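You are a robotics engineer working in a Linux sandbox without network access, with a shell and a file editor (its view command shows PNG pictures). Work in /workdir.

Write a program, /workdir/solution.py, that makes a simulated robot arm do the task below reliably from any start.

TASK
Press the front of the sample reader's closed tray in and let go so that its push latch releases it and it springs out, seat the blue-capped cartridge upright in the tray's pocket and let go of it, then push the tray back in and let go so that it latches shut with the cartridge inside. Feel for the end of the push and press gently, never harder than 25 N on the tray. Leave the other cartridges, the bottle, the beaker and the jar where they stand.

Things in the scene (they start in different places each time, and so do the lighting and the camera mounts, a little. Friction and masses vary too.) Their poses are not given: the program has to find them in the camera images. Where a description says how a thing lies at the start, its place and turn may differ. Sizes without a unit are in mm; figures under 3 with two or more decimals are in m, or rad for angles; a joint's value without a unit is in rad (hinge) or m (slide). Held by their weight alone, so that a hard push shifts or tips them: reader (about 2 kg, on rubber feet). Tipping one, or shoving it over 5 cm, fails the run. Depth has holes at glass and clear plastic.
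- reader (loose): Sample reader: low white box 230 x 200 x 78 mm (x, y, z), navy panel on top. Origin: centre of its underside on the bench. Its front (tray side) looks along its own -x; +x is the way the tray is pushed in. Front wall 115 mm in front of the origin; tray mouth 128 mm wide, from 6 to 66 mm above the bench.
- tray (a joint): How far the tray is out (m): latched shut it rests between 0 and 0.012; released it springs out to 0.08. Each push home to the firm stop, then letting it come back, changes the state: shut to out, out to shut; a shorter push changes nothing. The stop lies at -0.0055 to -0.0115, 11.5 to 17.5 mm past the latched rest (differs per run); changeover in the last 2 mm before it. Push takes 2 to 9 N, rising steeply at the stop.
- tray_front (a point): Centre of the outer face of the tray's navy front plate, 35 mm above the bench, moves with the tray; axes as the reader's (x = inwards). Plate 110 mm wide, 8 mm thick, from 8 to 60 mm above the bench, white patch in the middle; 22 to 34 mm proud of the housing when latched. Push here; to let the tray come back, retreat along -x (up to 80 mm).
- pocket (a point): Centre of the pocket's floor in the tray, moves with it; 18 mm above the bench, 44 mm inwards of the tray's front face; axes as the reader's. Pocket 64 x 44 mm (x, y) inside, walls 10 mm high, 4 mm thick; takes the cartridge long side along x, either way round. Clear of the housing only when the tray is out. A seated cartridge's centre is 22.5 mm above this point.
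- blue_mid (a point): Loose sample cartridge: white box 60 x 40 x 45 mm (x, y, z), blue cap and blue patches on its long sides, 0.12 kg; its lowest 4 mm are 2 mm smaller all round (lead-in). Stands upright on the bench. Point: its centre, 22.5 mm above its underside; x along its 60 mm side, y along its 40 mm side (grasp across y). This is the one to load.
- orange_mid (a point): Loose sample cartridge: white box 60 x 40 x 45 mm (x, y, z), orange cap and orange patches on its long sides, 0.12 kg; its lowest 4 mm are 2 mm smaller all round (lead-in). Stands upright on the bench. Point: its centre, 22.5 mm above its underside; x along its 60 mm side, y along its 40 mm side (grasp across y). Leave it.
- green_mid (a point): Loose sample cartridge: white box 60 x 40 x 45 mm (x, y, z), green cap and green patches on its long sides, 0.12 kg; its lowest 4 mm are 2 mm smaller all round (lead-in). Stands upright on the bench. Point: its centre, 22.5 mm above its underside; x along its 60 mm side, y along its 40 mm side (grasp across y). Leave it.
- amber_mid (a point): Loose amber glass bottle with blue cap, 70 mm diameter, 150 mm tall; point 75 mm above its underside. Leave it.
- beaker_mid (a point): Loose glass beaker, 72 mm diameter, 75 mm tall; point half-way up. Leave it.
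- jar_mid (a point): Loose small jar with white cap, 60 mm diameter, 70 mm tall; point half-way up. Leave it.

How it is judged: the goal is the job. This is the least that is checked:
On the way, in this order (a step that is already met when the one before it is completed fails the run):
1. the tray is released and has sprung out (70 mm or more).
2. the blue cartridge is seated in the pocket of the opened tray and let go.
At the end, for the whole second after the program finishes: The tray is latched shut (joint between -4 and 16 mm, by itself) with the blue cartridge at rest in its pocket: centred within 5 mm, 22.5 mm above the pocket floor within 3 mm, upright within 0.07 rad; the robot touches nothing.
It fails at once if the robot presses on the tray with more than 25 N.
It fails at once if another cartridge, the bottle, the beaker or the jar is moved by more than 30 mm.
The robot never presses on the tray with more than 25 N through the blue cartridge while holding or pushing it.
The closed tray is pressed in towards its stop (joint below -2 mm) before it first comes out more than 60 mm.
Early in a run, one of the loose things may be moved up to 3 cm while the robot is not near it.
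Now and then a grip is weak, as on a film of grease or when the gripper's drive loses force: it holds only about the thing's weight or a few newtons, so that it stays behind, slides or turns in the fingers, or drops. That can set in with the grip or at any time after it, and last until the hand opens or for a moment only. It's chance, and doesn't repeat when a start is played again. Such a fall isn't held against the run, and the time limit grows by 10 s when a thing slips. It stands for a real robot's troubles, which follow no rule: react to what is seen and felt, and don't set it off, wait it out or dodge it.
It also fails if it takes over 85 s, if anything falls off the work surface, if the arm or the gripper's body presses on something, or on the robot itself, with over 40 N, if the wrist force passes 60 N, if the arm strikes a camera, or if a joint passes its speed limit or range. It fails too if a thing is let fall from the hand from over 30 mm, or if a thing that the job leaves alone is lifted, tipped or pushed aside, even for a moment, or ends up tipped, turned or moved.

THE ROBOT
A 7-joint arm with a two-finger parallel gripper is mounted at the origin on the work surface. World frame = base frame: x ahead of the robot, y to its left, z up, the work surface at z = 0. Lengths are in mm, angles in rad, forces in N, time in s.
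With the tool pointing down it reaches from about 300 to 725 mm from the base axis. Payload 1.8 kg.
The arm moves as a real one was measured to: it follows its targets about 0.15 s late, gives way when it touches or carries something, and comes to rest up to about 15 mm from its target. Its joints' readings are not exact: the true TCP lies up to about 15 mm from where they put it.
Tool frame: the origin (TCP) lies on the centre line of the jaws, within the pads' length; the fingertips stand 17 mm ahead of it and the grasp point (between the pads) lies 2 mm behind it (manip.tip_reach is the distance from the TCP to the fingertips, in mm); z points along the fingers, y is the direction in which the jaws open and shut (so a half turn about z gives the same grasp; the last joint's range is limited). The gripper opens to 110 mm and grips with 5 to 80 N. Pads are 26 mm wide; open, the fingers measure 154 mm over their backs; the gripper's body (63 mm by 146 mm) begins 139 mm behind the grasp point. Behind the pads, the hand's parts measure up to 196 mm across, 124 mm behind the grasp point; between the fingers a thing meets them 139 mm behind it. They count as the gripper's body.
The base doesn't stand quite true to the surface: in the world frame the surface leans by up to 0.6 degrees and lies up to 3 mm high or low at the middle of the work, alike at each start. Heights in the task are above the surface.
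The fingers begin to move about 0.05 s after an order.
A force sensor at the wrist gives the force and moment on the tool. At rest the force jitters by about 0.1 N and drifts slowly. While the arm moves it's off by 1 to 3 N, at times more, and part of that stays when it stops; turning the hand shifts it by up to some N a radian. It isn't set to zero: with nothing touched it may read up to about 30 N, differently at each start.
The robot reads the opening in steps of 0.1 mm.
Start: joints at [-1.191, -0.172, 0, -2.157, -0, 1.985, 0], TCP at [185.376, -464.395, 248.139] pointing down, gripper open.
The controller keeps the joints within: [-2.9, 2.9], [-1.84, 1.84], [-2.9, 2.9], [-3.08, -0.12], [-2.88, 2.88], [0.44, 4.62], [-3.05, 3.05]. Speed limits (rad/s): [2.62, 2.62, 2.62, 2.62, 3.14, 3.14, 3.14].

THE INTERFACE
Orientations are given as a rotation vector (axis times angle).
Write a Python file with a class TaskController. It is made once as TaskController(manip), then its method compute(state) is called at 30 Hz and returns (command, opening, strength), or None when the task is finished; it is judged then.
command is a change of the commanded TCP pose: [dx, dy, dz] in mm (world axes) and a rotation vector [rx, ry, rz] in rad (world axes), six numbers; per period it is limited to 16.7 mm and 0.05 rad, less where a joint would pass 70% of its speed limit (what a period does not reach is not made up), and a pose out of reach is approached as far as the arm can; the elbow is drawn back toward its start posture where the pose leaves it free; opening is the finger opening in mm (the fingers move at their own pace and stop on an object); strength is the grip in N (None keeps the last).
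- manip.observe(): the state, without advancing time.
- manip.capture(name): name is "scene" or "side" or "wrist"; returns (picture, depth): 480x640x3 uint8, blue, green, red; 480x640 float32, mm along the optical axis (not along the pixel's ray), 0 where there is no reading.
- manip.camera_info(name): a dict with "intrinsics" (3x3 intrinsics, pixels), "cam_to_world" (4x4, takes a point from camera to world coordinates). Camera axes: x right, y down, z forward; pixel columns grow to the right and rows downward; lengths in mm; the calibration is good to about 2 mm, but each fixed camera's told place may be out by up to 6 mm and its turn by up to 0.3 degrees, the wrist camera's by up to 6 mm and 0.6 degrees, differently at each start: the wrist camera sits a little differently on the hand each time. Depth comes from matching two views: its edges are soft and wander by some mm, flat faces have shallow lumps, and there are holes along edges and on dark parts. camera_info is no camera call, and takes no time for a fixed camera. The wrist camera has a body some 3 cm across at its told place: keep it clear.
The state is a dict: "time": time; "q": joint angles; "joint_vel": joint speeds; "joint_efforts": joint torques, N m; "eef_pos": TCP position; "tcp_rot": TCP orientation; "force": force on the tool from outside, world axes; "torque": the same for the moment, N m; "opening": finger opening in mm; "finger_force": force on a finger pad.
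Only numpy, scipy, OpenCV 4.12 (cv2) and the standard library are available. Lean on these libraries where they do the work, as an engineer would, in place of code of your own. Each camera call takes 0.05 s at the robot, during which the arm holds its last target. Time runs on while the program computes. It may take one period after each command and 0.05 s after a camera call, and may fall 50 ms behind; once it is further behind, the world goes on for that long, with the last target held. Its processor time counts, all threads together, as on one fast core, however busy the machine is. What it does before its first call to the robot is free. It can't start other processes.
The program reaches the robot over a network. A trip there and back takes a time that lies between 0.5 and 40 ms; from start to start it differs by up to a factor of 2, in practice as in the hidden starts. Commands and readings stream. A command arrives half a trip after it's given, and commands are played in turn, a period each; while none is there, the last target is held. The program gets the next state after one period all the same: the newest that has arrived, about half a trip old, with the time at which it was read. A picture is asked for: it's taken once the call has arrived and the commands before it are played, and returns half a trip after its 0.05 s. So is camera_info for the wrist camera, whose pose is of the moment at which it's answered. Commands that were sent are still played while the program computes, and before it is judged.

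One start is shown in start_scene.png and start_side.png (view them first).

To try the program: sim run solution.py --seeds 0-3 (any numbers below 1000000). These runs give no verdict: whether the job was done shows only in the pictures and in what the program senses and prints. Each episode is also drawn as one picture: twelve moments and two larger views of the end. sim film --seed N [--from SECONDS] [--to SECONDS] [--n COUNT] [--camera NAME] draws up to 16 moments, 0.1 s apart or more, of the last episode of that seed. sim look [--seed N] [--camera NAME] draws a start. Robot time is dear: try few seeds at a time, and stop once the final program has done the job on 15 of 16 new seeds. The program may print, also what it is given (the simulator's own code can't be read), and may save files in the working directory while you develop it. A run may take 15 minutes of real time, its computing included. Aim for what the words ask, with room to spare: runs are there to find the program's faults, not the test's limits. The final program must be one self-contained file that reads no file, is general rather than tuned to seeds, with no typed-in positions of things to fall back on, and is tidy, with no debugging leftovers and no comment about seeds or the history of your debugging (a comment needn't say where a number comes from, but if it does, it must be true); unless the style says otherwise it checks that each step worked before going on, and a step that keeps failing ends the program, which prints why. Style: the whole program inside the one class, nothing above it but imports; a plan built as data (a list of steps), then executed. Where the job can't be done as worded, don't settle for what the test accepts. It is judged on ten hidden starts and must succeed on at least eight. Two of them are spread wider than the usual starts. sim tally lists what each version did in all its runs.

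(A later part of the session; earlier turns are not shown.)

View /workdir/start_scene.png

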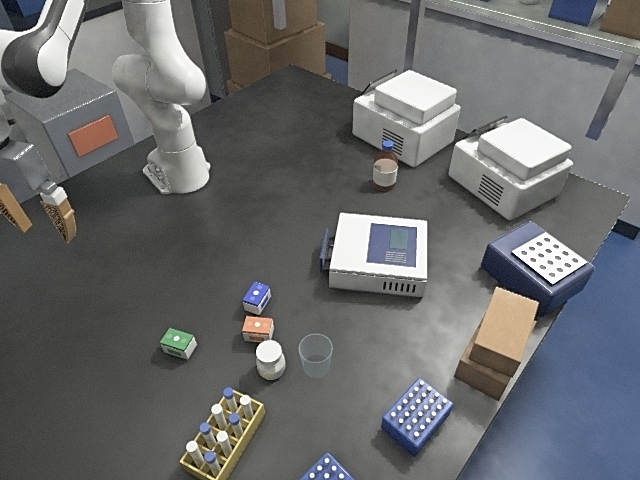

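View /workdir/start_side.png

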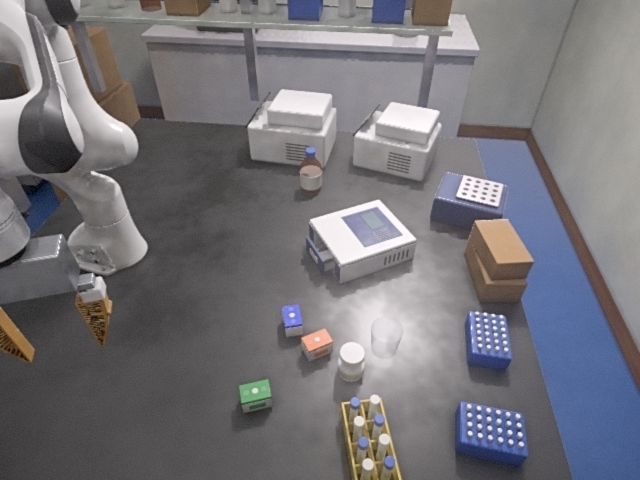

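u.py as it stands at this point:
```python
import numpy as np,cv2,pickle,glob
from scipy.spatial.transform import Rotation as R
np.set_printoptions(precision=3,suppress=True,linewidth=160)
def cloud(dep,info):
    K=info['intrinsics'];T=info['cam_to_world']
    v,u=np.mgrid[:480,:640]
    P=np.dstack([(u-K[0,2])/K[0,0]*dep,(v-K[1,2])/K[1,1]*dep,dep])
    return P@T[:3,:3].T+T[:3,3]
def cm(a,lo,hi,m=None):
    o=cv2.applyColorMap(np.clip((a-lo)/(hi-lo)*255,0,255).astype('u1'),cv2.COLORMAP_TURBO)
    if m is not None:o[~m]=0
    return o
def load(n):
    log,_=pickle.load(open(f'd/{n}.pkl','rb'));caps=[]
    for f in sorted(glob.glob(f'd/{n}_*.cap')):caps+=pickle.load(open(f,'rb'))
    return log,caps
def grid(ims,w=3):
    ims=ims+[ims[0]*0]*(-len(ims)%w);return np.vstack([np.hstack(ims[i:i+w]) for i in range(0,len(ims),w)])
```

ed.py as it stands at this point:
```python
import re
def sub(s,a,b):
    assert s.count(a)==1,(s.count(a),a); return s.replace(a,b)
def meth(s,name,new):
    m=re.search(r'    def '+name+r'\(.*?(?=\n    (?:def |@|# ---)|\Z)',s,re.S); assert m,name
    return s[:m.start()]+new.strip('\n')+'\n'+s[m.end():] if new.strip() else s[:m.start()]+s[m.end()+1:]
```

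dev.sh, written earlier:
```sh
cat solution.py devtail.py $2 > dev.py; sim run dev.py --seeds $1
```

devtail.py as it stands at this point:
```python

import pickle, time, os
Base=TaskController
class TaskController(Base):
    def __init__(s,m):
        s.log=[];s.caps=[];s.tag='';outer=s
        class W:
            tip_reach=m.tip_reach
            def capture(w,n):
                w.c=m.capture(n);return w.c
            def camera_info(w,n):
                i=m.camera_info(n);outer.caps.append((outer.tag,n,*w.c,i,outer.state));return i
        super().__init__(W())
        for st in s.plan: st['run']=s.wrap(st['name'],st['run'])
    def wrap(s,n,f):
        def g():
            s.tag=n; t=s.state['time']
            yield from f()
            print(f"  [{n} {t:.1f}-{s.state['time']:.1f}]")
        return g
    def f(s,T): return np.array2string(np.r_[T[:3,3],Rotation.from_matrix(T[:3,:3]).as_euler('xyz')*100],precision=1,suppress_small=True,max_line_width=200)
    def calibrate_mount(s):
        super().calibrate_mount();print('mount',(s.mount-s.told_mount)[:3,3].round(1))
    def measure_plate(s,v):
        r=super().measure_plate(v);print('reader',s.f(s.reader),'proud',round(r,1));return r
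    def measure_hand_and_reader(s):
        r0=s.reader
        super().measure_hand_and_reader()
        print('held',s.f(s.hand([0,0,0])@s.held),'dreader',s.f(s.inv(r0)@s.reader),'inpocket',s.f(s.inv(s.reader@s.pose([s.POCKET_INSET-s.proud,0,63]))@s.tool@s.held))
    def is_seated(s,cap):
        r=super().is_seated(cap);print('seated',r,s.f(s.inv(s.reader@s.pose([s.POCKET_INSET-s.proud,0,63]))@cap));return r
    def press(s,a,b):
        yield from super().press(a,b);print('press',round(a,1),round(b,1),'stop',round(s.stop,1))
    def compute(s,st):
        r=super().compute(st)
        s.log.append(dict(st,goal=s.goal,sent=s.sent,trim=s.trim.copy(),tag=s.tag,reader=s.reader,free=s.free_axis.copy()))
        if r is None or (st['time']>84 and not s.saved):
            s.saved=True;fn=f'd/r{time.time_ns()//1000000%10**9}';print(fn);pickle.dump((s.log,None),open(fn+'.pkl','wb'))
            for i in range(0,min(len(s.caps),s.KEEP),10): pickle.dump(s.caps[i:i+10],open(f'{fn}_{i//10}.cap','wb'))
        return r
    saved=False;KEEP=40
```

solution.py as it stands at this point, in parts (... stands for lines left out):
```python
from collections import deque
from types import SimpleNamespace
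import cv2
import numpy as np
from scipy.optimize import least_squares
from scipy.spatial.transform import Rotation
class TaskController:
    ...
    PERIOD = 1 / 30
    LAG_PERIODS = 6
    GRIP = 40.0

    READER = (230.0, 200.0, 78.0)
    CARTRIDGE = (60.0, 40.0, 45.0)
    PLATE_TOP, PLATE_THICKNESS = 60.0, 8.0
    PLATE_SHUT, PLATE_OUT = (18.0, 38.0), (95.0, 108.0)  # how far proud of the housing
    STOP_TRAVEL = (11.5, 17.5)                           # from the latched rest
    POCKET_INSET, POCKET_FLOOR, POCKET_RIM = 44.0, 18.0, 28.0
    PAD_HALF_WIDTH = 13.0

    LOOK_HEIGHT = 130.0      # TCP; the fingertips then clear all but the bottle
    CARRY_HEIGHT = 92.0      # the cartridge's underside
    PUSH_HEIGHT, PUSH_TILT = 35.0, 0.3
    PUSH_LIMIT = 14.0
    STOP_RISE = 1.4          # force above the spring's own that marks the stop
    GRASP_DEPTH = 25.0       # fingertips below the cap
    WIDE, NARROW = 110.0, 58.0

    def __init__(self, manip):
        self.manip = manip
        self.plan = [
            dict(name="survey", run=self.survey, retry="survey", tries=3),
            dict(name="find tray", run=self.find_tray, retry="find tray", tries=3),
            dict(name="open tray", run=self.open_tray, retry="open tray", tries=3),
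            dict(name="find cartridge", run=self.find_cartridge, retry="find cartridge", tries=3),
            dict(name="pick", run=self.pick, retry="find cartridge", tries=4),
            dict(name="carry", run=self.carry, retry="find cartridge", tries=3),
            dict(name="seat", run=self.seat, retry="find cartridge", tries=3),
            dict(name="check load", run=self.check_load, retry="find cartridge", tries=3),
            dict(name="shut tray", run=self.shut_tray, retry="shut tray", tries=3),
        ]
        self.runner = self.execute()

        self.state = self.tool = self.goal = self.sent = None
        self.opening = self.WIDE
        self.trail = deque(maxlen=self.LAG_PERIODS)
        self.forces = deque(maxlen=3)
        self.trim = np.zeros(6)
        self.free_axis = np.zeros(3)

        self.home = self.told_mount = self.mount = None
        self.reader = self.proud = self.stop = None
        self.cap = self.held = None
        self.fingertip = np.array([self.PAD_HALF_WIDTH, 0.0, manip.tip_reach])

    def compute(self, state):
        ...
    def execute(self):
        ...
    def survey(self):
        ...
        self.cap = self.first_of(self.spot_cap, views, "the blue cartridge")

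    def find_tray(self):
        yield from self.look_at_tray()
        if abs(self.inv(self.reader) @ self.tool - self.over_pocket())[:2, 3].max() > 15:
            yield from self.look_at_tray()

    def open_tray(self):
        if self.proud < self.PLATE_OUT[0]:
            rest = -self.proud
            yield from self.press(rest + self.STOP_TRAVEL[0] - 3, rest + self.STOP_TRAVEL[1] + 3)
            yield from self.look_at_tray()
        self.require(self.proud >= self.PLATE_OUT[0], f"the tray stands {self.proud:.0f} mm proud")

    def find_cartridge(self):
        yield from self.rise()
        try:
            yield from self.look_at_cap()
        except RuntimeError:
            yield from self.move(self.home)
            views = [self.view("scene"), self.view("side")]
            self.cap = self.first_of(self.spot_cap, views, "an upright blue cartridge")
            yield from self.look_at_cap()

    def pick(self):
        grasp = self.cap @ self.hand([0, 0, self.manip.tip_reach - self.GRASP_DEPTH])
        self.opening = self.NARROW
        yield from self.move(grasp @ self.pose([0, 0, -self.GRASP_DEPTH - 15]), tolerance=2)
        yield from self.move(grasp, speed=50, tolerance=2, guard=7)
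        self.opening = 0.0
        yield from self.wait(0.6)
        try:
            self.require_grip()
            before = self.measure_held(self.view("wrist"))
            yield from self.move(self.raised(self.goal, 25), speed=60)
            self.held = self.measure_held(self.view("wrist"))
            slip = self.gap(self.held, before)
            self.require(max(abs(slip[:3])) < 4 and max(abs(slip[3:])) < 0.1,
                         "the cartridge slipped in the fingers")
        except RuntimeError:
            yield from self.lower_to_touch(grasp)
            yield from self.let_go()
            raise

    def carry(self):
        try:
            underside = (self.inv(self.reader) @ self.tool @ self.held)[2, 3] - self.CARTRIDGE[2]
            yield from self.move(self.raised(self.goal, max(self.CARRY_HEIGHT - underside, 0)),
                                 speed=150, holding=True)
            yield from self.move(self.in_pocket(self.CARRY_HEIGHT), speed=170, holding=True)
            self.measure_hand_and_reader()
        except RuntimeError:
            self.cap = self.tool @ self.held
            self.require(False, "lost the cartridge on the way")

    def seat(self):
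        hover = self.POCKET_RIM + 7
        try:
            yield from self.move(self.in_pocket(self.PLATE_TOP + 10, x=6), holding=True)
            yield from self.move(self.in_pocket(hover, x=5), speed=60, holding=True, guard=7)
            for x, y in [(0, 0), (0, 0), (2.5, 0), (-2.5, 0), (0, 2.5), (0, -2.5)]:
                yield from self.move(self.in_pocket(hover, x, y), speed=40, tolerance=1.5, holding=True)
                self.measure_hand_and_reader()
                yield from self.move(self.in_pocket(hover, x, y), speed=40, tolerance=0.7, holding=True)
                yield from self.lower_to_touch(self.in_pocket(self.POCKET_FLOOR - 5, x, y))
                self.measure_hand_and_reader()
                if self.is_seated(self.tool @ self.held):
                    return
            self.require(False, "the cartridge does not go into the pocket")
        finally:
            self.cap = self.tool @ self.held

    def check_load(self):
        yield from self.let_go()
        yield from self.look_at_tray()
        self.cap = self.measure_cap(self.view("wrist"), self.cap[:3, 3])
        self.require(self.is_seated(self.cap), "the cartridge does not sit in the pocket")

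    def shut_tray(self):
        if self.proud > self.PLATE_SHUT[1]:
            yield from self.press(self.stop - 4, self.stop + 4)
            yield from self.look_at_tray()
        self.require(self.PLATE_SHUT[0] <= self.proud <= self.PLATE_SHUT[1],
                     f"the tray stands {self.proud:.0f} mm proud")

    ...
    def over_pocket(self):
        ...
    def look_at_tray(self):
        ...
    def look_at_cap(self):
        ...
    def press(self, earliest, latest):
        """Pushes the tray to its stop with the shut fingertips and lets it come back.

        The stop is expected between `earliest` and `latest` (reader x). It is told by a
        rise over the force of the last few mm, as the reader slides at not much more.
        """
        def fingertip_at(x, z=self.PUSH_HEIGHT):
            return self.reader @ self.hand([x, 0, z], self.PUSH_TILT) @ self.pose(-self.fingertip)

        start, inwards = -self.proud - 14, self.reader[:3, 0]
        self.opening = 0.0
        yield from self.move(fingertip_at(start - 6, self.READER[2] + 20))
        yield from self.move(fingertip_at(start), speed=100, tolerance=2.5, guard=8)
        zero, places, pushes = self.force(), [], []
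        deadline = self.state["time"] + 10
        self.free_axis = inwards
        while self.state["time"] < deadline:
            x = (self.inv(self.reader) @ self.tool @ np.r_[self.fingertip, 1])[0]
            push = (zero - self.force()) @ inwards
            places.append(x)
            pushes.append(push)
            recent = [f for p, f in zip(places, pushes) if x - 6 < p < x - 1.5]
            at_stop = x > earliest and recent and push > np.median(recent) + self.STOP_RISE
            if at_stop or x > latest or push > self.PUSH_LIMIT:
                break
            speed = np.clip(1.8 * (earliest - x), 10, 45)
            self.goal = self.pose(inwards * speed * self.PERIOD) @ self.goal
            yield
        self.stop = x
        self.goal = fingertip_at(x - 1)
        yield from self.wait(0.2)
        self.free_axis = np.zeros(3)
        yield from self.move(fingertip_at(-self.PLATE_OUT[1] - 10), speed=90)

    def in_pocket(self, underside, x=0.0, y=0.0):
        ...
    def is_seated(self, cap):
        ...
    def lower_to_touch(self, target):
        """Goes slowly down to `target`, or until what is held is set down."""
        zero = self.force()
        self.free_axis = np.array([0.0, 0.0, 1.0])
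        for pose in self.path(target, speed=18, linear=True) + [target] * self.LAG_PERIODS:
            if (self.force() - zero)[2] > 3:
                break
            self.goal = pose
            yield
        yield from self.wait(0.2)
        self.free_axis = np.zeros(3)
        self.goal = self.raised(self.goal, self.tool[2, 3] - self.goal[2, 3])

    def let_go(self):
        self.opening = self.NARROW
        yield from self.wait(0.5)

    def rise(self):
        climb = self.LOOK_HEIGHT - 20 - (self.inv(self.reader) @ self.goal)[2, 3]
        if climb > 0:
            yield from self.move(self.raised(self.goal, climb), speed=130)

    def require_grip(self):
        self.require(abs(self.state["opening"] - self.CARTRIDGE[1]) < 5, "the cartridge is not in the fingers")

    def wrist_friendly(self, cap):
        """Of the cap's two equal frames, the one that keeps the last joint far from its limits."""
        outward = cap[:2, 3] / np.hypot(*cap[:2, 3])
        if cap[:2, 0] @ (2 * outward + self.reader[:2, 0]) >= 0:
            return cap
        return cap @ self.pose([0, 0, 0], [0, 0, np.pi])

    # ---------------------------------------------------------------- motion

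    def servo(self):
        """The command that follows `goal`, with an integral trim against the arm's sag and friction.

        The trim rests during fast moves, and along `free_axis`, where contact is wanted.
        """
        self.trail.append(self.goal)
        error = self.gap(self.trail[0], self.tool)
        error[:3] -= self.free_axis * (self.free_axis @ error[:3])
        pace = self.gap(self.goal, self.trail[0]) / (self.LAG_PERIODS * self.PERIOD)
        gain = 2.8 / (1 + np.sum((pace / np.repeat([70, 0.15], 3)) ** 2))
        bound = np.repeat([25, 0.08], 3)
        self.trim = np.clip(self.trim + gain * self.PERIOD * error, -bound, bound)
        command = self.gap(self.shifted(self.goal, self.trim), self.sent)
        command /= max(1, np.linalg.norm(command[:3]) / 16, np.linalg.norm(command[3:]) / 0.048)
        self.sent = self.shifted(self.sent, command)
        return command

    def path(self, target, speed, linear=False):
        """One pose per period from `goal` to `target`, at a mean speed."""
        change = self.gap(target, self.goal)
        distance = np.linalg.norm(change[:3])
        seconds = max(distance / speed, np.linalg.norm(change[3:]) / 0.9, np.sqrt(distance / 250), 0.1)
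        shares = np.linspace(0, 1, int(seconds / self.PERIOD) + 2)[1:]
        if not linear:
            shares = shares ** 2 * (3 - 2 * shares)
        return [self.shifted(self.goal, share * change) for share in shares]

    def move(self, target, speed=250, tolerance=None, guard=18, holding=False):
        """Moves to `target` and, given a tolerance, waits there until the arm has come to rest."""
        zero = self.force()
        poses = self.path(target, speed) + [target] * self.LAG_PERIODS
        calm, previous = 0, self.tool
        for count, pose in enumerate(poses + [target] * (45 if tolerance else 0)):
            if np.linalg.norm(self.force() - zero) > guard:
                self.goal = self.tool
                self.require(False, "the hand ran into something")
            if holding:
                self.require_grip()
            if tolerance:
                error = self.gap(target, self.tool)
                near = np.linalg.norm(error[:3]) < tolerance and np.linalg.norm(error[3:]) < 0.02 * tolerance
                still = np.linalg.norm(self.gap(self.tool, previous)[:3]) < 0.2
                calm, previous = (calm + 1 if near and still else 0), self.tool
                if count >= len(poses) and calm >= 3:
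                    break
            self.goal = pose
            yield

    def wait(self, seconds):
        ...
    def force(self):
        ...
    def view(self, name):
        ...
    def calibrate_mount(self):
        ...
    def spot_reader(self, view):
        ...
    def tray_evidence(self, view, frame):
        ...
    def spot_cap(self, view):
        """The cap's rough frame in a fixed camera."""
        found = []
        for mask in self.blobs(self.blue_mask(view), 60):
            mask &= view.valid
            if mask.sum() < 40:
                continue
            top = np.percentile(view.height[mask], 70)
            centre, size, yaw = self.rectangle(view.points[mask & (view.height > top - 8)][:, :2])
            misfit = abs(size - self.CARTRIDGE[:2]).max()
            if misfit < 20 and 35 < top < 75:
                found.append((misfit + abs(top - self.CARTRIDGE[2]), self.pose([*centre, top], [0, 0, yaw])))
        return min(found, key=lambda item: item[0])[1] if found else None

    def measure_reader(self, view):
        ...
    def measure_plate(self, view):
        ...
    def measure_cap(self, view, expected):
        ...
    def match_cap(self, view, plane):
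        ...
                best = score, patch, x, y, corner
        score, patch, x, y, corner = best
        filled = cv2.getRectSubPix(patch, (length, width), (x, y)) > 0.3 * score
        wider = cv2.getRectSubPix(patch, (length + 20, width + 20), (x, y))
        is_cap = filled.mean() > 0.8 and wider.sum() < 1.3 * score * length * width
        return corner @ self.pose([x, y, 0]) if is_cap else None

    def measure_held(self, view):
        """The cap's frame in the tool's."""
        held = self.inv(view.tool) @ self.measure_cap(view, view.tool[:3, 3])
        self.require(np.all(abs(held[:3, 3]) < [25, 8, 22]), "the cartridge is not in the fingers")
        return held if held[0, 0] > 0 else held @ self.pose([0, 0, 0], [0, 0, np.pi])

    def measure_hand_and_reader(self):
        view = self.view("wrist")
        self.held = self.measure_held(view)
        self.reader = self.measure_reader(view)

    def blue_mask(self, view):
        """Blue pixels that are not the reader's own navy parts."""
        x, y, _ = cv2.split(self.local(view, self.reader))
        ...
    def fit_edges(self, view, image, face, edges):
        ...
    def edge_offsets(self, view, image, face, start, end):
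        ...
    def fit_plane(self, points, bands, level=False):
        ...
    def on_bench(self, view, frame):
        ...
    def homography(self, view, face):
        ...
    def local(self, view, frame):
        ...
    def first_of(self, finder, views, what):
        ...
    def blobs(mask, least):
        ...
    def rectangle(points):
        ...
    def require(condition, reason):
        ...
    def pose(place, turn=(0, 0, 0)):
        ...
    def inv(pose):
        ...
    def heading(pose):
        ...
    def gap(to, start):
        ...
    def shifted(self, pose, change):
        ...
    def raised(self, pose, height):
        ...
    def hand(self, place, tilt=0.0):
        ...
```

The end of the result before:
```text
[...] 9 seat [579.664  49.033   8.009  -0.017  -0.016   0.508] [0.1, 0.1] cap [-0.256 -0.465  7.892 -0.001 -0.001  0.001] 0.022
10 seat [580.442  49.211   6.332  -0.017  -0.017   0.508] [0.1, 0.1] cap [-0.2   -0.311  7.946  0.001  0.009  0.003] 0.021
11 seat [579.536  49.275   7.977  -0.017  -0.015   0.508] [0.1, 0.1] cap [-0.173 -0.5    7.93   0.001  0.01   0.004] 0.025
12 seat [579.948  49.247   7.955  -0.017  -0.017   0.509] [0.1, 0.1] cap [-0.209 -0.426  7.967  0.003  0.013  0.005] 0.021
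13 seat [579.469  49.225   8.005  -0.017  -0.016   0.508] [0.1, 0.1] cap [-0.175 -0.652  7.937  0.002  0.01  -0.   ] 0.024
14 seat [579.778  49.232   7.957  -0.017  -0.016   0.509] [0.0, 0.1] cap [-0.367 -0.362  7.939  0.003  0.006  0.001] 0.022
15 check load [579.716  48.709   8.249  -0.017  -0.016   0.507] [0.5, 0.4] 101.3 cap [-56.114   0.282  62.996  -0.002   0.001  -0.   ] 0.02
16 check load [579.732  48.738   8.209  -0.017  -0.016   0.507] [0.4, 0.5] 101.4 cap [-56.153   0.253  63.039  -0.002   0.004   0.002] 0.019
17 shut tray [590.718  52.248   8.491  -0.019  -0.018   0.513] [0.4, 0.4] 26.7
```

```bash
cd /workdir; python3 -c "
from u import *
log,caps=load('r213721922');cv2.imwrite('m.png',grid([caps[i][2] for i in (16,17,22)]))"
```

View /workdir/m.png

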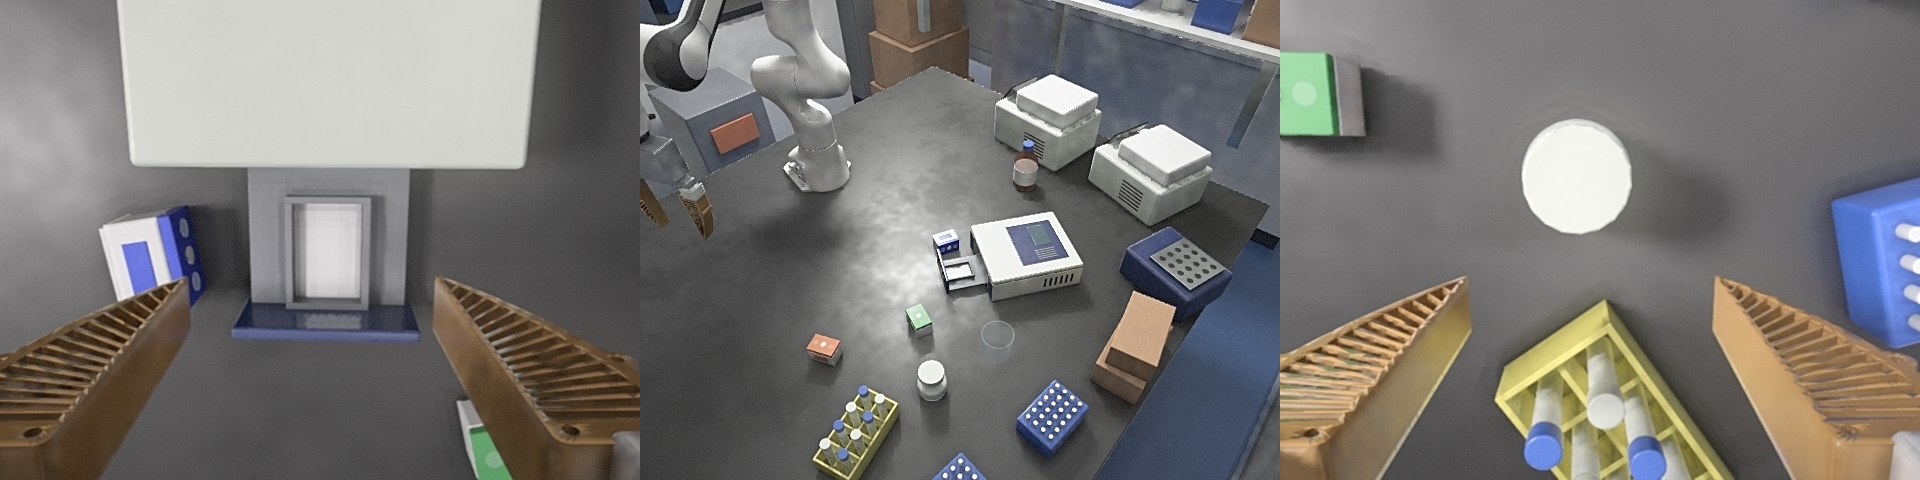

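```bash
cd /workdir; python3 - <<'E'
from ed import *
s=open('solution.py').read()
s=sub(s,'''    PLATE_SHUT, PLATE_OUT = (18.0, 38.0), (95.0, 108.0)  # how far proud of the housing
    STOP_TRAVEL = (11.5, 17.5)                           # from the latched rest
''','''    # How far the plate stands proud of the housing, with room for measuring error.
    PLATE_AT_STOP, PLATE_SHUT, PLATE_OUT = (4.0, 19.0), (19.0, 37.0), (96.0, 108.0)
    LEAST_STOP_TRAVEL = 11.5
''')
s=sub(s,"STOP_RISE = 1.4 ","STOP_RISE = 1.1 ")
s=sub(s,"self.free_axis = np.zeros(3)\n\n        self.home","self.trimmed = np.eye(3)\n\n        self.home")
s=sub(s,'''self.reader = self.proud = self.stop = None
        self.cap = self.held = None''','''self.reader = self.proud = None
        self.cap = self.held = self.grasp = None
        self.deepest = -self.PLATE_AT_STOP[0]''')
s=meth(s,'open_tray','''
    def open_tray(self):
        if self.proud < self.PLATE_OUT[0]:
            yield from self.press()
            yield from self.look_at_tray()
        self.require(self.proud >= self.PLATE_OUT[0], f"the tray stands {self.proud:.0f} mm proud")
''')
s=meth(s,'find_cartridge','''
    def find_cartridge(self):
        if self.opening == 0 and self.state["opening"] > self.CARTRIDGE[1] / 2:
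            yield from self.put_back()
        yield from self.let_go()
        yield from self.rise()
        try:
            yield from self.look_at_cap()
        except RuntimeError:
            yield from self.move(self.home)
            views = [self.view("scene"), self.view("side")]
            self.cap = self.first_of(self.spot_cap, views, "an upright blue cartridge")
            yield from self.look_at_cap()
''')
s=meth(s,'pick','''
    def pick(self):
        self.grasp = self.cap @ self.hand([0, 0, self.manip.tip_reach - self.GRASP_DEPTH])
        self.opening = self.NARROW
        yield from self.move(self.grasp @ self.pose([0, 0, -self.GRASP_DEPTH - 15]), tolerance=2.5)
        yield from self.move(self.grasp, speed=45, tolerance=2.5, guard=7)
        self.opening = 0.0
        yield from self.wait(0.5)
        self.require_grip()
        self.measure_held(self.view("wrist"))
        before = self.held
        yield from self.move(self.raised(self.goal, 20), speed=60)
        self.measure_held(self.view("wrist"))
        slip = abs(self.gap(self.held, before))
        self.require(slip[:3].max() < 4 and slip[3:].max() < 0.1, "the cartridge slipped in the fingers")
''')
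s=meth(s,'carry','''
    def carry(self):
        climb = self.CARRY_HEIGHT - self.underside()[2]
        yield from self.move(self.raised(self.goal, max(climb, 0)), speed=150, holding=True)
        yield from self.move(self.in_pocket(self.CARRY_HEIGHT), speed=170, tolerance=4, holding=True)
        self.measure_held_over_tray()
''')
s=meth(s,'seat','''
    def seat(self):
        for nudge in [(0, 0), (0, 0), (2, 0), (-2, 0)]:
            yield from self.lower_over_pocket(self.POCKET_RIM + 10, nudge)
            self.measure_held_over_tray()
            yield from self.lower_over_pocket(self.POCKET_FLOOR - 4, nudge)
            self.measure_held_over_tray()
            if self.is_seated():
                return
            yield from self.move(self.in_pocket(self.PLATE_TOP), speed=60, holding=True)
        self.require(False, "the cartridge does not go into the pocket")
''')
s=sub(s,"self.require(self.is_seated(self.cap),","self.require(self.is_seated(),")
s=sub(s,"yield from self.press(self.stop - 4, self.stop + 4)","yield from self.press()")
s=meth(s,'press','''
    def press(self):
        """Pushes the tray to its stop with the shut fingertips and lets it come back.

        The reader slides at little more than the spring's force, so the stop is told by
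        the fingertips stalling while the force rises, and they drag downwards on the plate
        to load the reader's feet.
        """
        def fingertip_at(x, z=self.PUSH_HEIGHT):
            return self.reader @ self.hand([x, 0, z], self.PUSH_TILT) @ self.pose(-self.fingertip)

        start, (inwards, sideways) = -self.proud - 12, self.reader[:3, :2].T
        earliest = max(-self.PLATE_AT_STOP[1], -self.proud + self.LEAST_STOP_TRAVEL - 2)
        self.opening = 0.0
        yield from self.move(fingertip_at(start - 8, self.READER[2] + 15))
        yield from self.move(fingertip_at(start), speed=90, tolerance=4, guard=8)
        zero, places, pushes = self.force(), [], []
        self.trimmed = np.outer(sideways, sideways)
        for _ in range(round(10 / self.PERIOD)):
            x, _, z, _ = self.inv(self.reader) @ self.tool @ np.r_[self.fingertip, 1]
            force = self.force() - zero
            push = -force @ inwards
            places.append(x)
            pushes.append(push)
            if push > self.PUSH_LIMIT or x > self.deepest:
                break
            if x > earliest:
                spring = [f for p, f in zip(places, pushes) if x - 7 < p < x - 1] or [np.inf]
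                if x - places[-5:][0] < 0.7 and push > np.median(spring) + self.STOP_RISE:
                    self.deepest = x + 3
                    break
            speed = np.clip(2 * (earliest - x), 10, 45)
            drag = 3 * (0.5 * push - force[2]) if push > 2.5 and z > self.PUSH_HEIGHT - 8 else 0
            self.goal = self.raised(self.pose(inwards * speed * self.PERIOD) @ self.goal, -drag * self.PERIOD)
            yield
        self.goal = fingertip_at(x - 1)
        yield from self.wait(0.2)
        yield from self.move(fingertip_at(-self.PLATE_OUT[1] - 8), speed=100)
''')
s=meth(s,'is_seated','''
    def underside(self):
        """The middle of the held cartridge's underside, in the reader's frame."""
        return (self.inv(self.reader) @ self.tool @ self.held @ [0, 0, -self.CARTRIDGE[2], 1])[:3]

    def is_seated(self):
        local = self.inv(self.reader) @ self.cap
        x, y, z = local[:3, 3] - [self.POCKET_INSET - self.proud, 0, self.POCKET_FLOOR + self.CARTRIDGE[2]]
        return abs(x) < 4.5 and abs(y) < 4 and abs(z) < 2.5 and local[2, 2] > np.cos(0.06)
''')
s=meth(s,'lower_to_touch','''
    def lower_over_pocket(self, lowest, nudge):
        """Lowers the cartridge until its underside is at `lowest` or is set down.

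        It goes down steadily, as joint friction swings the hand aside at each reversal;
        it keeps off the plate, and holds above the rim while it is out of line.
        """
        zero, height = self.force(), self.goal[2, 3]
        self.trimmed = np.diag([1.0, 1.0, 0.0])
        patience = round(1.5 / self.PERIOD)
        for _ in range(round(6 / self.PERIOD)):
            self.require_grip()
            x, y, z = self.underside()
            if z < lowest or (self.force() - zero)[2] > 3:
                break
            astray = max(abs(x - self.POCKET_INSET + self.proud - nudge[0]), abs(y - nudge[1]))
            if self.POCKET_RIM + 1 < z < self.POCKET_RIM + 8 and astray > 1.3 and patience:
                patience -= 1
            else:
                height -= np.clip(z - self.POCKET_RIM, 14, 35) * self.PERIOD
            target = self.in_pocket(z, nudge[0] + np.clip((z - 45) / 4, 0, 4), nudge[1])
            self.goal = self.raised(target, height - target[2, 3])
            yield

    def put_back(self):
        """Sets the cartridge down where it was picked up."""
        if np.hypot(*(self.tool - self.grasp)[:2, 3]) > 12:
            yield from self.rise()
            yield from self.move(self.raised(self.grasp, self.goal[2, 3] - self.grasp[2, 3]), speed=170)
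            yield from self.move(self.raised(self.grasp, 25), speed=80, tolerance=3, guard=6)
        zero = self.force()
        self.trimmed = np.diag([1.0, 1.0, 0.0])
        for _ in range(round(3 / self.PERIOD)):
            if self.tool[2, 3] < self.grasp[2, 3] + 1 or (self.force() - zero)[2] > 3:
                break
            self.goal = self.raised(self.goal, -25 * self.PERIOD)
            yield
        self.cap = self.grasp @ self.hand([0, 0, self.manip.tip_reach - self.GRASP_DEPTH])
''')
s=meth(s,'let_go','''
    def let_go(self):
        if self.opening < self.NARROW:
            self.opening = self.NARROW
            yield from self.wait(0.4)
''')
s=meth(s,'rise','''
    def rise(self):
        climb = self.LOOK_HEIGHT - 10 - (self.inv(self.reader) @ self.goal)[2, 3]
        if climb > 5:
            yield from self.move(self.raised(self.goal, climb), speed=130)
''')
s=meth(s,'require_grip','''
    def require_grip(self):
        if self.held is not None:
            self.cap = self.tool @ self.held
        self.require(abs(self.state["opening"] - self.CARTRIDGE[1]) < 5, "the cartridge is not in the fingers")
''')
s=sub(s,"The trim rests during fast moves, and along `free_axis`, where contact is wanted.","The trim rests during fast moves, and `trimmed` leaves out the directions in which contact is sought.")
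s=sub(s,"error[:3] -= self.free_axis * (self.free_axis @ error[:3])","error[:3] = self.trimmed @ error[:3]")
s=sub(s,"def path(self, target, speed, linear=False):","def path(self, target, speed):")
s=sub(s,'''        if not linear:
            shares = shares ** 2 * (3 - 2 * shares)
        return [self.shifted(self.goal, share * change) for share in shares]''','''        return [self.shifted(self.goal, share * change) for share in shares ** 2 * (3 - 2 * shares)]''')
s=sub(s,'''        zero = self.force()
        poses =''','''        zero = self.force()
        self.trimmed = np.eye(3)
        poses =''')
s=meth(s,'measure_held','''
    def measure_held(self, view):
        """Finds the cap in the world and in the tool's frame."""
        self.cap = self.measure_cap(view, view.tool[:3, 3])
        held = self.inv(view.tool) @ self.cap
        self.require(np.all(abs(held[:3, 3]) < [25, 8, 22]), "the cartridge is not in the fingers")
        self.require(held[2, 2] < -np.cos(0.3), "the cartridge has turned in the fingers")
        self.held = held if held[0, 0] > 0 else held @ self.pose([0, 0, 0], [0, 0, np.pi])
''')
s=meth(s,'measure_hand_and_reader','''
    def measure_held_over_tray(self):
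        view = self.view("wrist")
        self.reader = self.measure_reader(view)
        self.measure_held(view)
''')
s=sub(s,"self.opening = self.NARROW\n        yield from self.move(self.grasp @","self.opening, self.held = self.NARROW, None\n        yield from self.move(self.grasp @")
s=sub(s,'''            if misfit < 20 and 35 < top < 75:''','''            around = view.valid & (np.hypot(*cv2.split(view.points[..., :2] - centre)) < 30)
            if misfit < 18 and 35 < top < 70 and np.percentile(view.height[around], 95) < top + 10:''')
open('solution.py','w').write(s)
s=open('devtail.py').read()
s=s.replace('measure_hand_and_reader','measure_held_over_tray').replace("@s.tool@s.held))","@s.cap))").replace("is_seated(s,cap)","is_seated(s)").replace("is_seated(cap)","is_seated()").replace("@cap))","@s.cap))")
s=s.replace("def press(s,a,b)","def press(s)").replace("press(a,b);print('press',round(a,1),round(b,1),'stop',round(s.stop,1))","press();print('stop',round(s.deepest-3,1))").replace("s.free_axis.copy()","np.array([np.trace(s.trimmed)<2.5])")
open('devtail.py','w').write(s)
E
rm d/r*; sh dev.sh 0-3
```

```text
seed 0: ran (43.29 s, 0.28 s of it while the program computed)
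  peaks (forces smoothed over 0.04 s; joint_speed as a share of its limit): {'wrist_N': 9.91, 'joint_speed': 0.54}
  printed:
    mount [ 3.9 -1.4  1.9]
      [survey 0.0-0.1]
    reader [574.1  45.7   7.8  -1.9  -1.4  51. ] proud 26.9
      [find tray 0.1-3.4]
    stop -11.4
    reader [575.8  45.4   8.2  -1.9  -1.8  50.9] proud 101.5
      [open tray 3.4-13.6]
      [find cartridge 13.6-15.5]
      [pick 15.5-21.2]
    held [-0.3 -0.5  8.1 -0.   0.3  0.1] dreader [-1.   0.7  0.3  0.2  0.3 -0. ] inpocket [ 0.6 -3.  73.5 -0.9 -0.6  0.1]
      [carry 21.2-23.9]
    held [-0.3 -0.6  8.1  0.   0.3 -0.1] dreader [ 0.   0.4 -1.5  0.1 -0.   0.1] inpocket [-0.3 -0.1 20.2 -0.1 -0.2  0. ]
    held [-0.4 -0.3  8.1 -0.3  0.4  0. ] dreader [ 0.   0.1  0.8  0.  -0.1  0. ] inpocket [ 0.3  0.3  0.  -0.2 -0.   0. ]
    seated True [ 0.3  0.3  0.  -0.2 -0.   0. ]
      [seat 23.9-27.8]
    reader [574.5  45.6   8.2  -1.7  -1.6  50.8] proud 101.4
    seated True [ 0.1  0.2 -0.1  0.   0.   0.1]
      [check load 27.8-30.0]
    stop -11.6
    reader [575.7  45.4   8.2  -1.9  -1.8  50.9] proud 26.8
      [shut tray 30.0-41.8]
    Done: the tray is latched with the blue cartridge inside.
    d/r213969609
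seed 1: ran (43.74 s, 0.25 s of it while the program computed)
  peaks (forces smoothed over 0.04 s; joint_speed as a share of its limit): {'wrist_N': 9.39, 'joint_speed': 0.54}
  printed:
    mount [2.8 3.7 2.6]
      [survey 0.0-0.1]
    reader [628.5   7.2   6.5  -3.    0.5  97.5] proud 31.1
      [find tray 0.1-3.5]
    stop -12.0
    reader [629.2   7.3   7.4  -3.    0.2  97.5] proud 101.3
      [open tray 3.5-12.7]
      [find cartridge 12.7-16.9]
      [pick 16.9-22.2]
    held [ 1.  -0.1  8.1 -0.3 -0.3  0.8] dreader [ 0.   0.2 -0.2 -0.   0.1  0. ] inpocket [-1.  -1.2 73.9 -0.1  0.2 -0.7]
      [carry 22.2-25.6]
    held [ 0.9  0.1  8.1 -0.1 -0.2  0.5] dreader [ 0.5  0.6 -0.9  0.1 -0.2 -0.1] inpocket [-1.6 -1.  19.5 -0.4  0.8 -0.7]
    held [ 0.9 -0.   8.1 -0.3 -0.2  1. ] dreader [ 0.2  0.3  0.8 -0.  -0.   0. ] inpocket [-0.1 -0.4 -0.1 -0.2  0.   0.4]
    seated True [-0.1 -0.4 -0.1 -0.2  0.   0.4]
      [seat 25.6-29.6]
    reader [629.1   7.4   7.5  -3.    0.1  97.5] proud 101.5
    seated True [ 0.5 -1.3 -0.  -0.1  0.2 -0.2]
      [check load 29.6-31.8]
    stop -12.3
    reader [629.1   7.2   7.3  -3.    0.2  97.5] proud 31.1
      [shut tray 31.8-42.3]
    Done: the tray is latched with the blue cartridge inside.
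    d/r213970623
seed 2: ran (45.31 s, 0.26 s of it while the program computed)
  peaks (forces smoothed over 0.04 s; joint_speed as a share of its limit): {'wrist_N': 10.17, 'joint_speed': 0.54}
  printed:
    mount [ 4.7 -1.9  0.2]
      [survey 0.0-0.1]
    reader [597.8  99.9   6.9  -3.2  -1.6  54.1] proud 32.8
    reader [598.6 100.1   7.3  -3.1  -1.8  54.1] proud 33.0
      [find tray 0.1-5.0]
    stop -14.3
    reader [599.6 100.7   7.7  -3.1  -2.1  53.9] proud 101.3
      [open tray 5.0-15.0]
      [find cartridge 15.0-17.4]
      [pick 17.4-23.0]
    held [-0.4  0.5  7.9 -0.  -0.5  0.5] dreader [-1.   0.3  0.   0.1  0.3  0. ] inpocket [ 0.8  0.1 74.2  0.1 -0.7  1.1]
      [carry 23.0-26.2]
    held [-0.4  0.5  7.9 -0.2 -0.5  0.3] dreader [-0.1  1.3 -1.1  0.1 -0.1  0.1] inpocket [-0.4 -1.  20.  -0.5 -0.  -0.6]
    held [-0.5  0.5  7.9 -0.1 -0.4  0.3] dreader [0.  0.4 0.6 0.  0.  0.1] inpocket [-0.3 -1.3  0.  -0.3  0.1  0.2]
    seated True [-0.3 -1.3  0.  -0.3  0.1  0.2]
      [seat 26.2-30.2]
    reader [598.4 100.8   7.7  -2.9  -1.8  54. ] proud 101.3
    seated True [-0.5 -1.6 -0.  -0.   0.   0.3]
      [check load 30.2-32.4]
    stop -14.5
    reader [599.8 100.9   7.8  -3.1  -2.1  53.9] proud 33.1
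      [shut tray 32.4-43.8]
    Done: the tray is latched with the blue cartridge inside.
    d/r213975611
seed 3: ran (41.95 s, 0.25 s of it while the program computed)
  peaks (forces smoothed over 0.04 s; joint_speed as a share of its limit): {'wrist_N': 10.0, 'joint_speed': 0.59}
  printed:
    mount [-0.4 -0.1  4.6]
      [survey 0.0-0.1]
    reader [568.2  -8.9   5.7  -2.7  -0.3  78.7] proud 28.1
      [find tray 0.1-3.4]
    stop -10.1
    reader [568.2  -9.    6.   -2.6  -0.3  78.8] proud 101.3
      [open tray 3.4-12.8]
      [find cartridge 12.8-14.9]
      [pick 14.9-20.1]
    held [ 1.5 -0.4  8.2 -0.1 -0.1  0.7] dreader [ 0.6  0.6  0.2 -0.  -0.   0.2] inpocket [-1.  -1.3 73.7 -0.3  0.  -1.2]
      [carry 20.1-23.3]
    held [ 1.4 -0.5  8.2 -0.1 -0.2  1.3] dreader [ 0.3  0.5 -1.2  0.  -0.1  0. ] inpocket [-0.3 -0.2 20.1 -0.1 -0.1  0.3]
    held [ 1.5 -0.4  8.2 -0.  -0.2  0.8] dreader [ 0.2  0.2  0.8  0.  -0.  -0. ] inpocket [-0.  -0.2  0.  -0.   0.1 -0.2]
    seated True [-0.  -0.2  0.  -0.   0.1 -0.2]
      [seat 23.3-27.2]
    reader [568.2  -7.6   6.4  -2.4  -0.6  79. ] proud 101.2
    seated True [-0.5 -1.7 -0.1  0.   0.3  0.1]
      [check load 27.2-29.4]
    stop -10.9
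    reader [568.2  -9.    6.   -2.6  -0.4  78.8] proud 28.2
      [shut tray 29.4-40.5]
    Done: the tray is latched with the blue cartridge inside.
    d/r213969731
seed 0 drawn, picture: /workdir/pics/film_12_0.png
seed 1 drawn, picture: /workdir/pics/film_12_1.png
seed 2 drawn, picture: /workdir/pics/film_12_2.png
seed 3 drawn, picture: /workdir/pics/film_12_3.png
4 run
```

View /workdir/pics/film_12_2.png

```bash
cd /workdir; cat > pf.py <<'E'
from u import *
import sys
for n in sys.argv[1:]:
  log,_=pickle.load(open(n,'rb'))
  for tag in('open tray','shut tray'):
    L=[l for l in log if l['tag']==tag and l['free'].any()];I=np.linalg.inv(L[0]['reader']);f0=L[0]['force']
    tip=lambda l:I[:3,:3]@(l['eef_pos']+R.from_rotvec(l['tcp_rot']).apply([13,0,17]))+I[:3,3]
    print(n[-8:],tag,f"z {tip(L[-8])[2]:.0f} Fz {(L[-8]['force']-f0)[2]:.1f}",' '.join(f"{tip(l)[0]:.1f}:{-(I[0,:3]@(l['force']-f0)):.1f}" for l in L[-40::2]))
E
python3 pf.py d/r*.pkl
```

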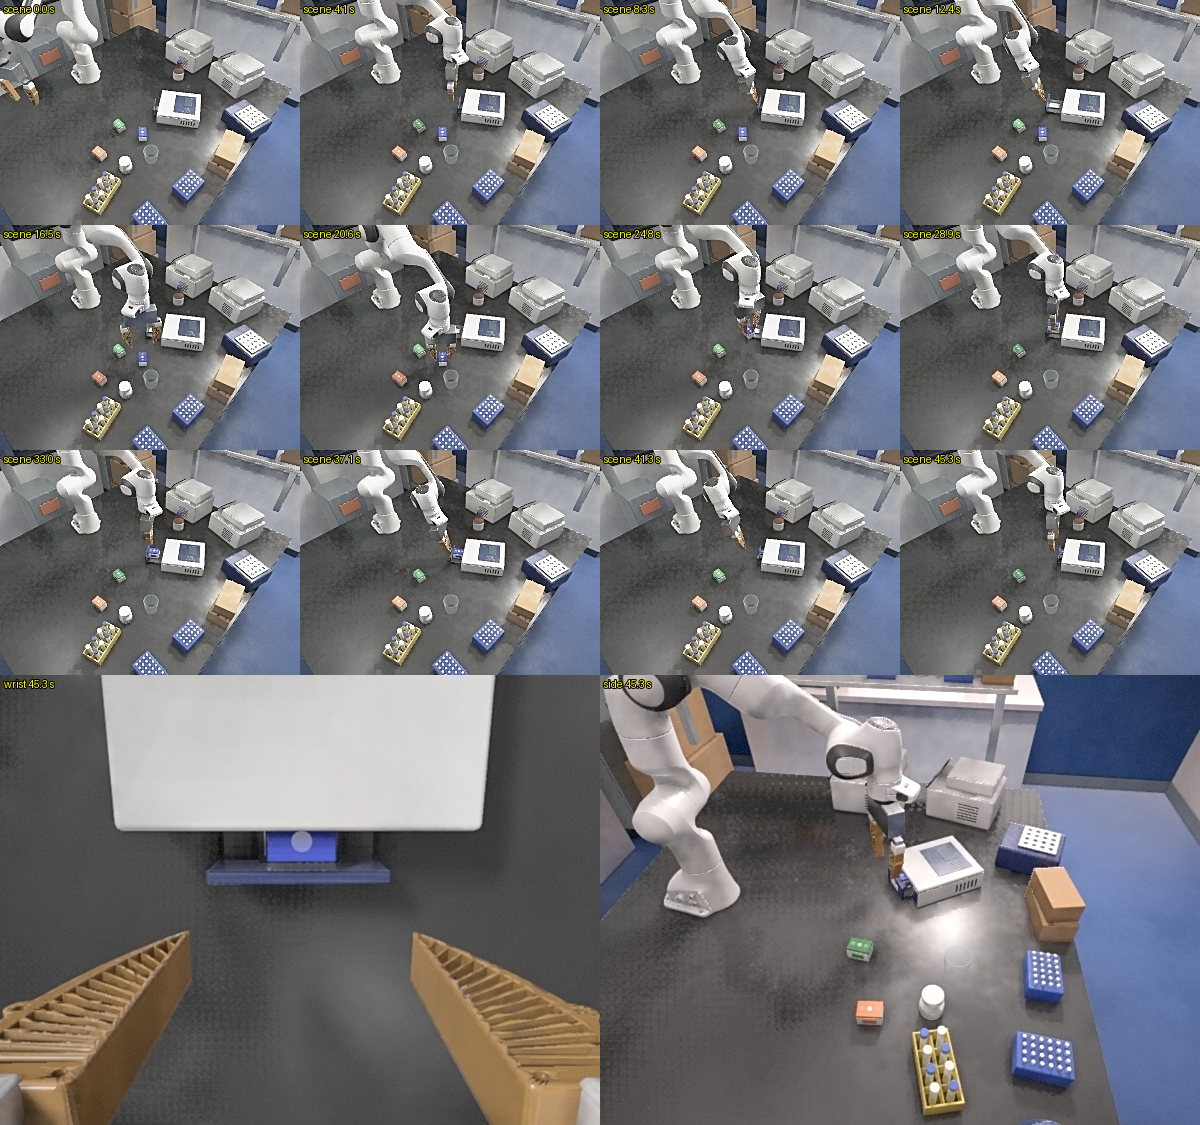

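```text
9609.pkl open tray z 34 Fz 3.9 -18.8:6.8 -18.3:6.3 -17.9:6.8 -17.4:6.8 -17.0:6.6 -16.5:7.0 -16.0:7.0 -15.5:6.9 -15.0:6.5 -14.5:6.8 -13.9:7.1 -13.5:6.9 -13.1:6.9 -12.8:7.1 -12.3:7.1 -11.9:7.2 -11.5:8.2 -11.4:8.3 -11.3:9.0 -11.9:4.4
9609.pkl shut tray z 35 Fz 4.5 -20.6:7.1 -20.0:7.2 -19.6:7.2 -19.1:7.3 -18.6:7.4 -18.0:7.1 -17.4:6.9 -16.6:6.8 -15.7:6.5 -14.9:7.1 -14.4:7.5 -14.0:6.9 -13.5:7.2 -13.1:7.4 -12.6:7.6 -12.0:7.6 -11.6:8.9 -11.6:8.9 -11.5:9.1 -11.9:5.2
9731.pkl open tray z 36 Fz 3.8 -19.8:6.9 -19.3:7.1 -18.7:6.7 -18.2:6.7 -17.6:7.0 -17.1:7.3 -16.5:7.1 -15.9:7.1 -15.3:7.3 -14.7:7.1 -14.0:6.7 -13.3:6.5 -12.5:6.6 -11.9:6.7 -11.4:6.7 -10.8:7.0 -10.2:8.0 -10.1:8.1 -10.1:8.6 -10.7:4.3
9731.pkl shut tray z 30 Fz 3.9 -21.5:7.1 -20.9:6.8 -20.3:7.1 -19.6:6.5 -18.9:7.0 -18.3:6.6 -17.7:6.8 -17.0:6.8 -16.1:6.3 -15.2:5.5 -14.2:6.8 -13.6:7.1 -13.2:7.4 -12.7:7.1 -12.1:7.4 -11.5:7.5 -11.0:7.8 -10.9:8.4 -10.8:8.7 -11.2:5.2
0623.pkl open tray z 36 Fz 3.8 -21.0:7.1 -20.5:6.7 -20.0:7.1 -19.5:7.1 -19.0:6.6 -18.4:6.9 -17.9:7.0 -17.3:6.8 -16.7:6.9 -16.1:6.4 -15.5:6.9 -14.8:6.6 -14.2:7.1 -13.7:7.2 -13.2:6.8 -12.7:7.3 -12.2:7.5 -12.0:8.3 -12.0:8.3 -12.8:4.0
0623.pkl shut tray z 34 Fz 4.3 -21.8:6.6 -21.2:6.6 -20.7:6.8 -20.3:6.6 -19.8:6.6 -19.2:6.8 -18.6:6.9 -17.8:6.6 -16.8:6.0 -15.7:7.0 -15.1:6.6 -14.8:6.9 -14.5:6.7 -14.1:6.7 -13.5:7.2 -12.9:7.1 -12.4:7.8 -12.3:8.0 -12.2:8.4 -12.8:4.7
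5611.pkl open tray z 34 Fz 3.9 -20.9:6.8 -20.6:6.7 -20.3:6.6 -20.0:6.7 -19.6:6.3 -19.3:6.5 -19.0:6.6 -18.7:6.3 -18.3:6.5 -17.8:6.5 -17.2:6.1 -16.7:6.6 -16.3:6.6 -15.9:6.5 -15.5:6.9 -14.8:7.0 -14.4:8.1 -14.3:8.3 -14.2:8.7 -14.7:5.5
5611.pkl shut tray z 36 Fz 4.2 -28.0:7.7 -25.9:7.8 -24.3:7.3 -22.9:7.3 -21.9:7.3 -21.1:7.2 -20.3:6.9 -19.6:7.0 -18.8:6.2 -18.0:7.0 -17.5:7.2 -17.0:7.2 -16.6:7.4 -16.1:7.3 -15.6:7.8 -15.0:7.8 -14.6:9.0 -14.5:9.5 -14.4:9.6 -14.7:6.3
```

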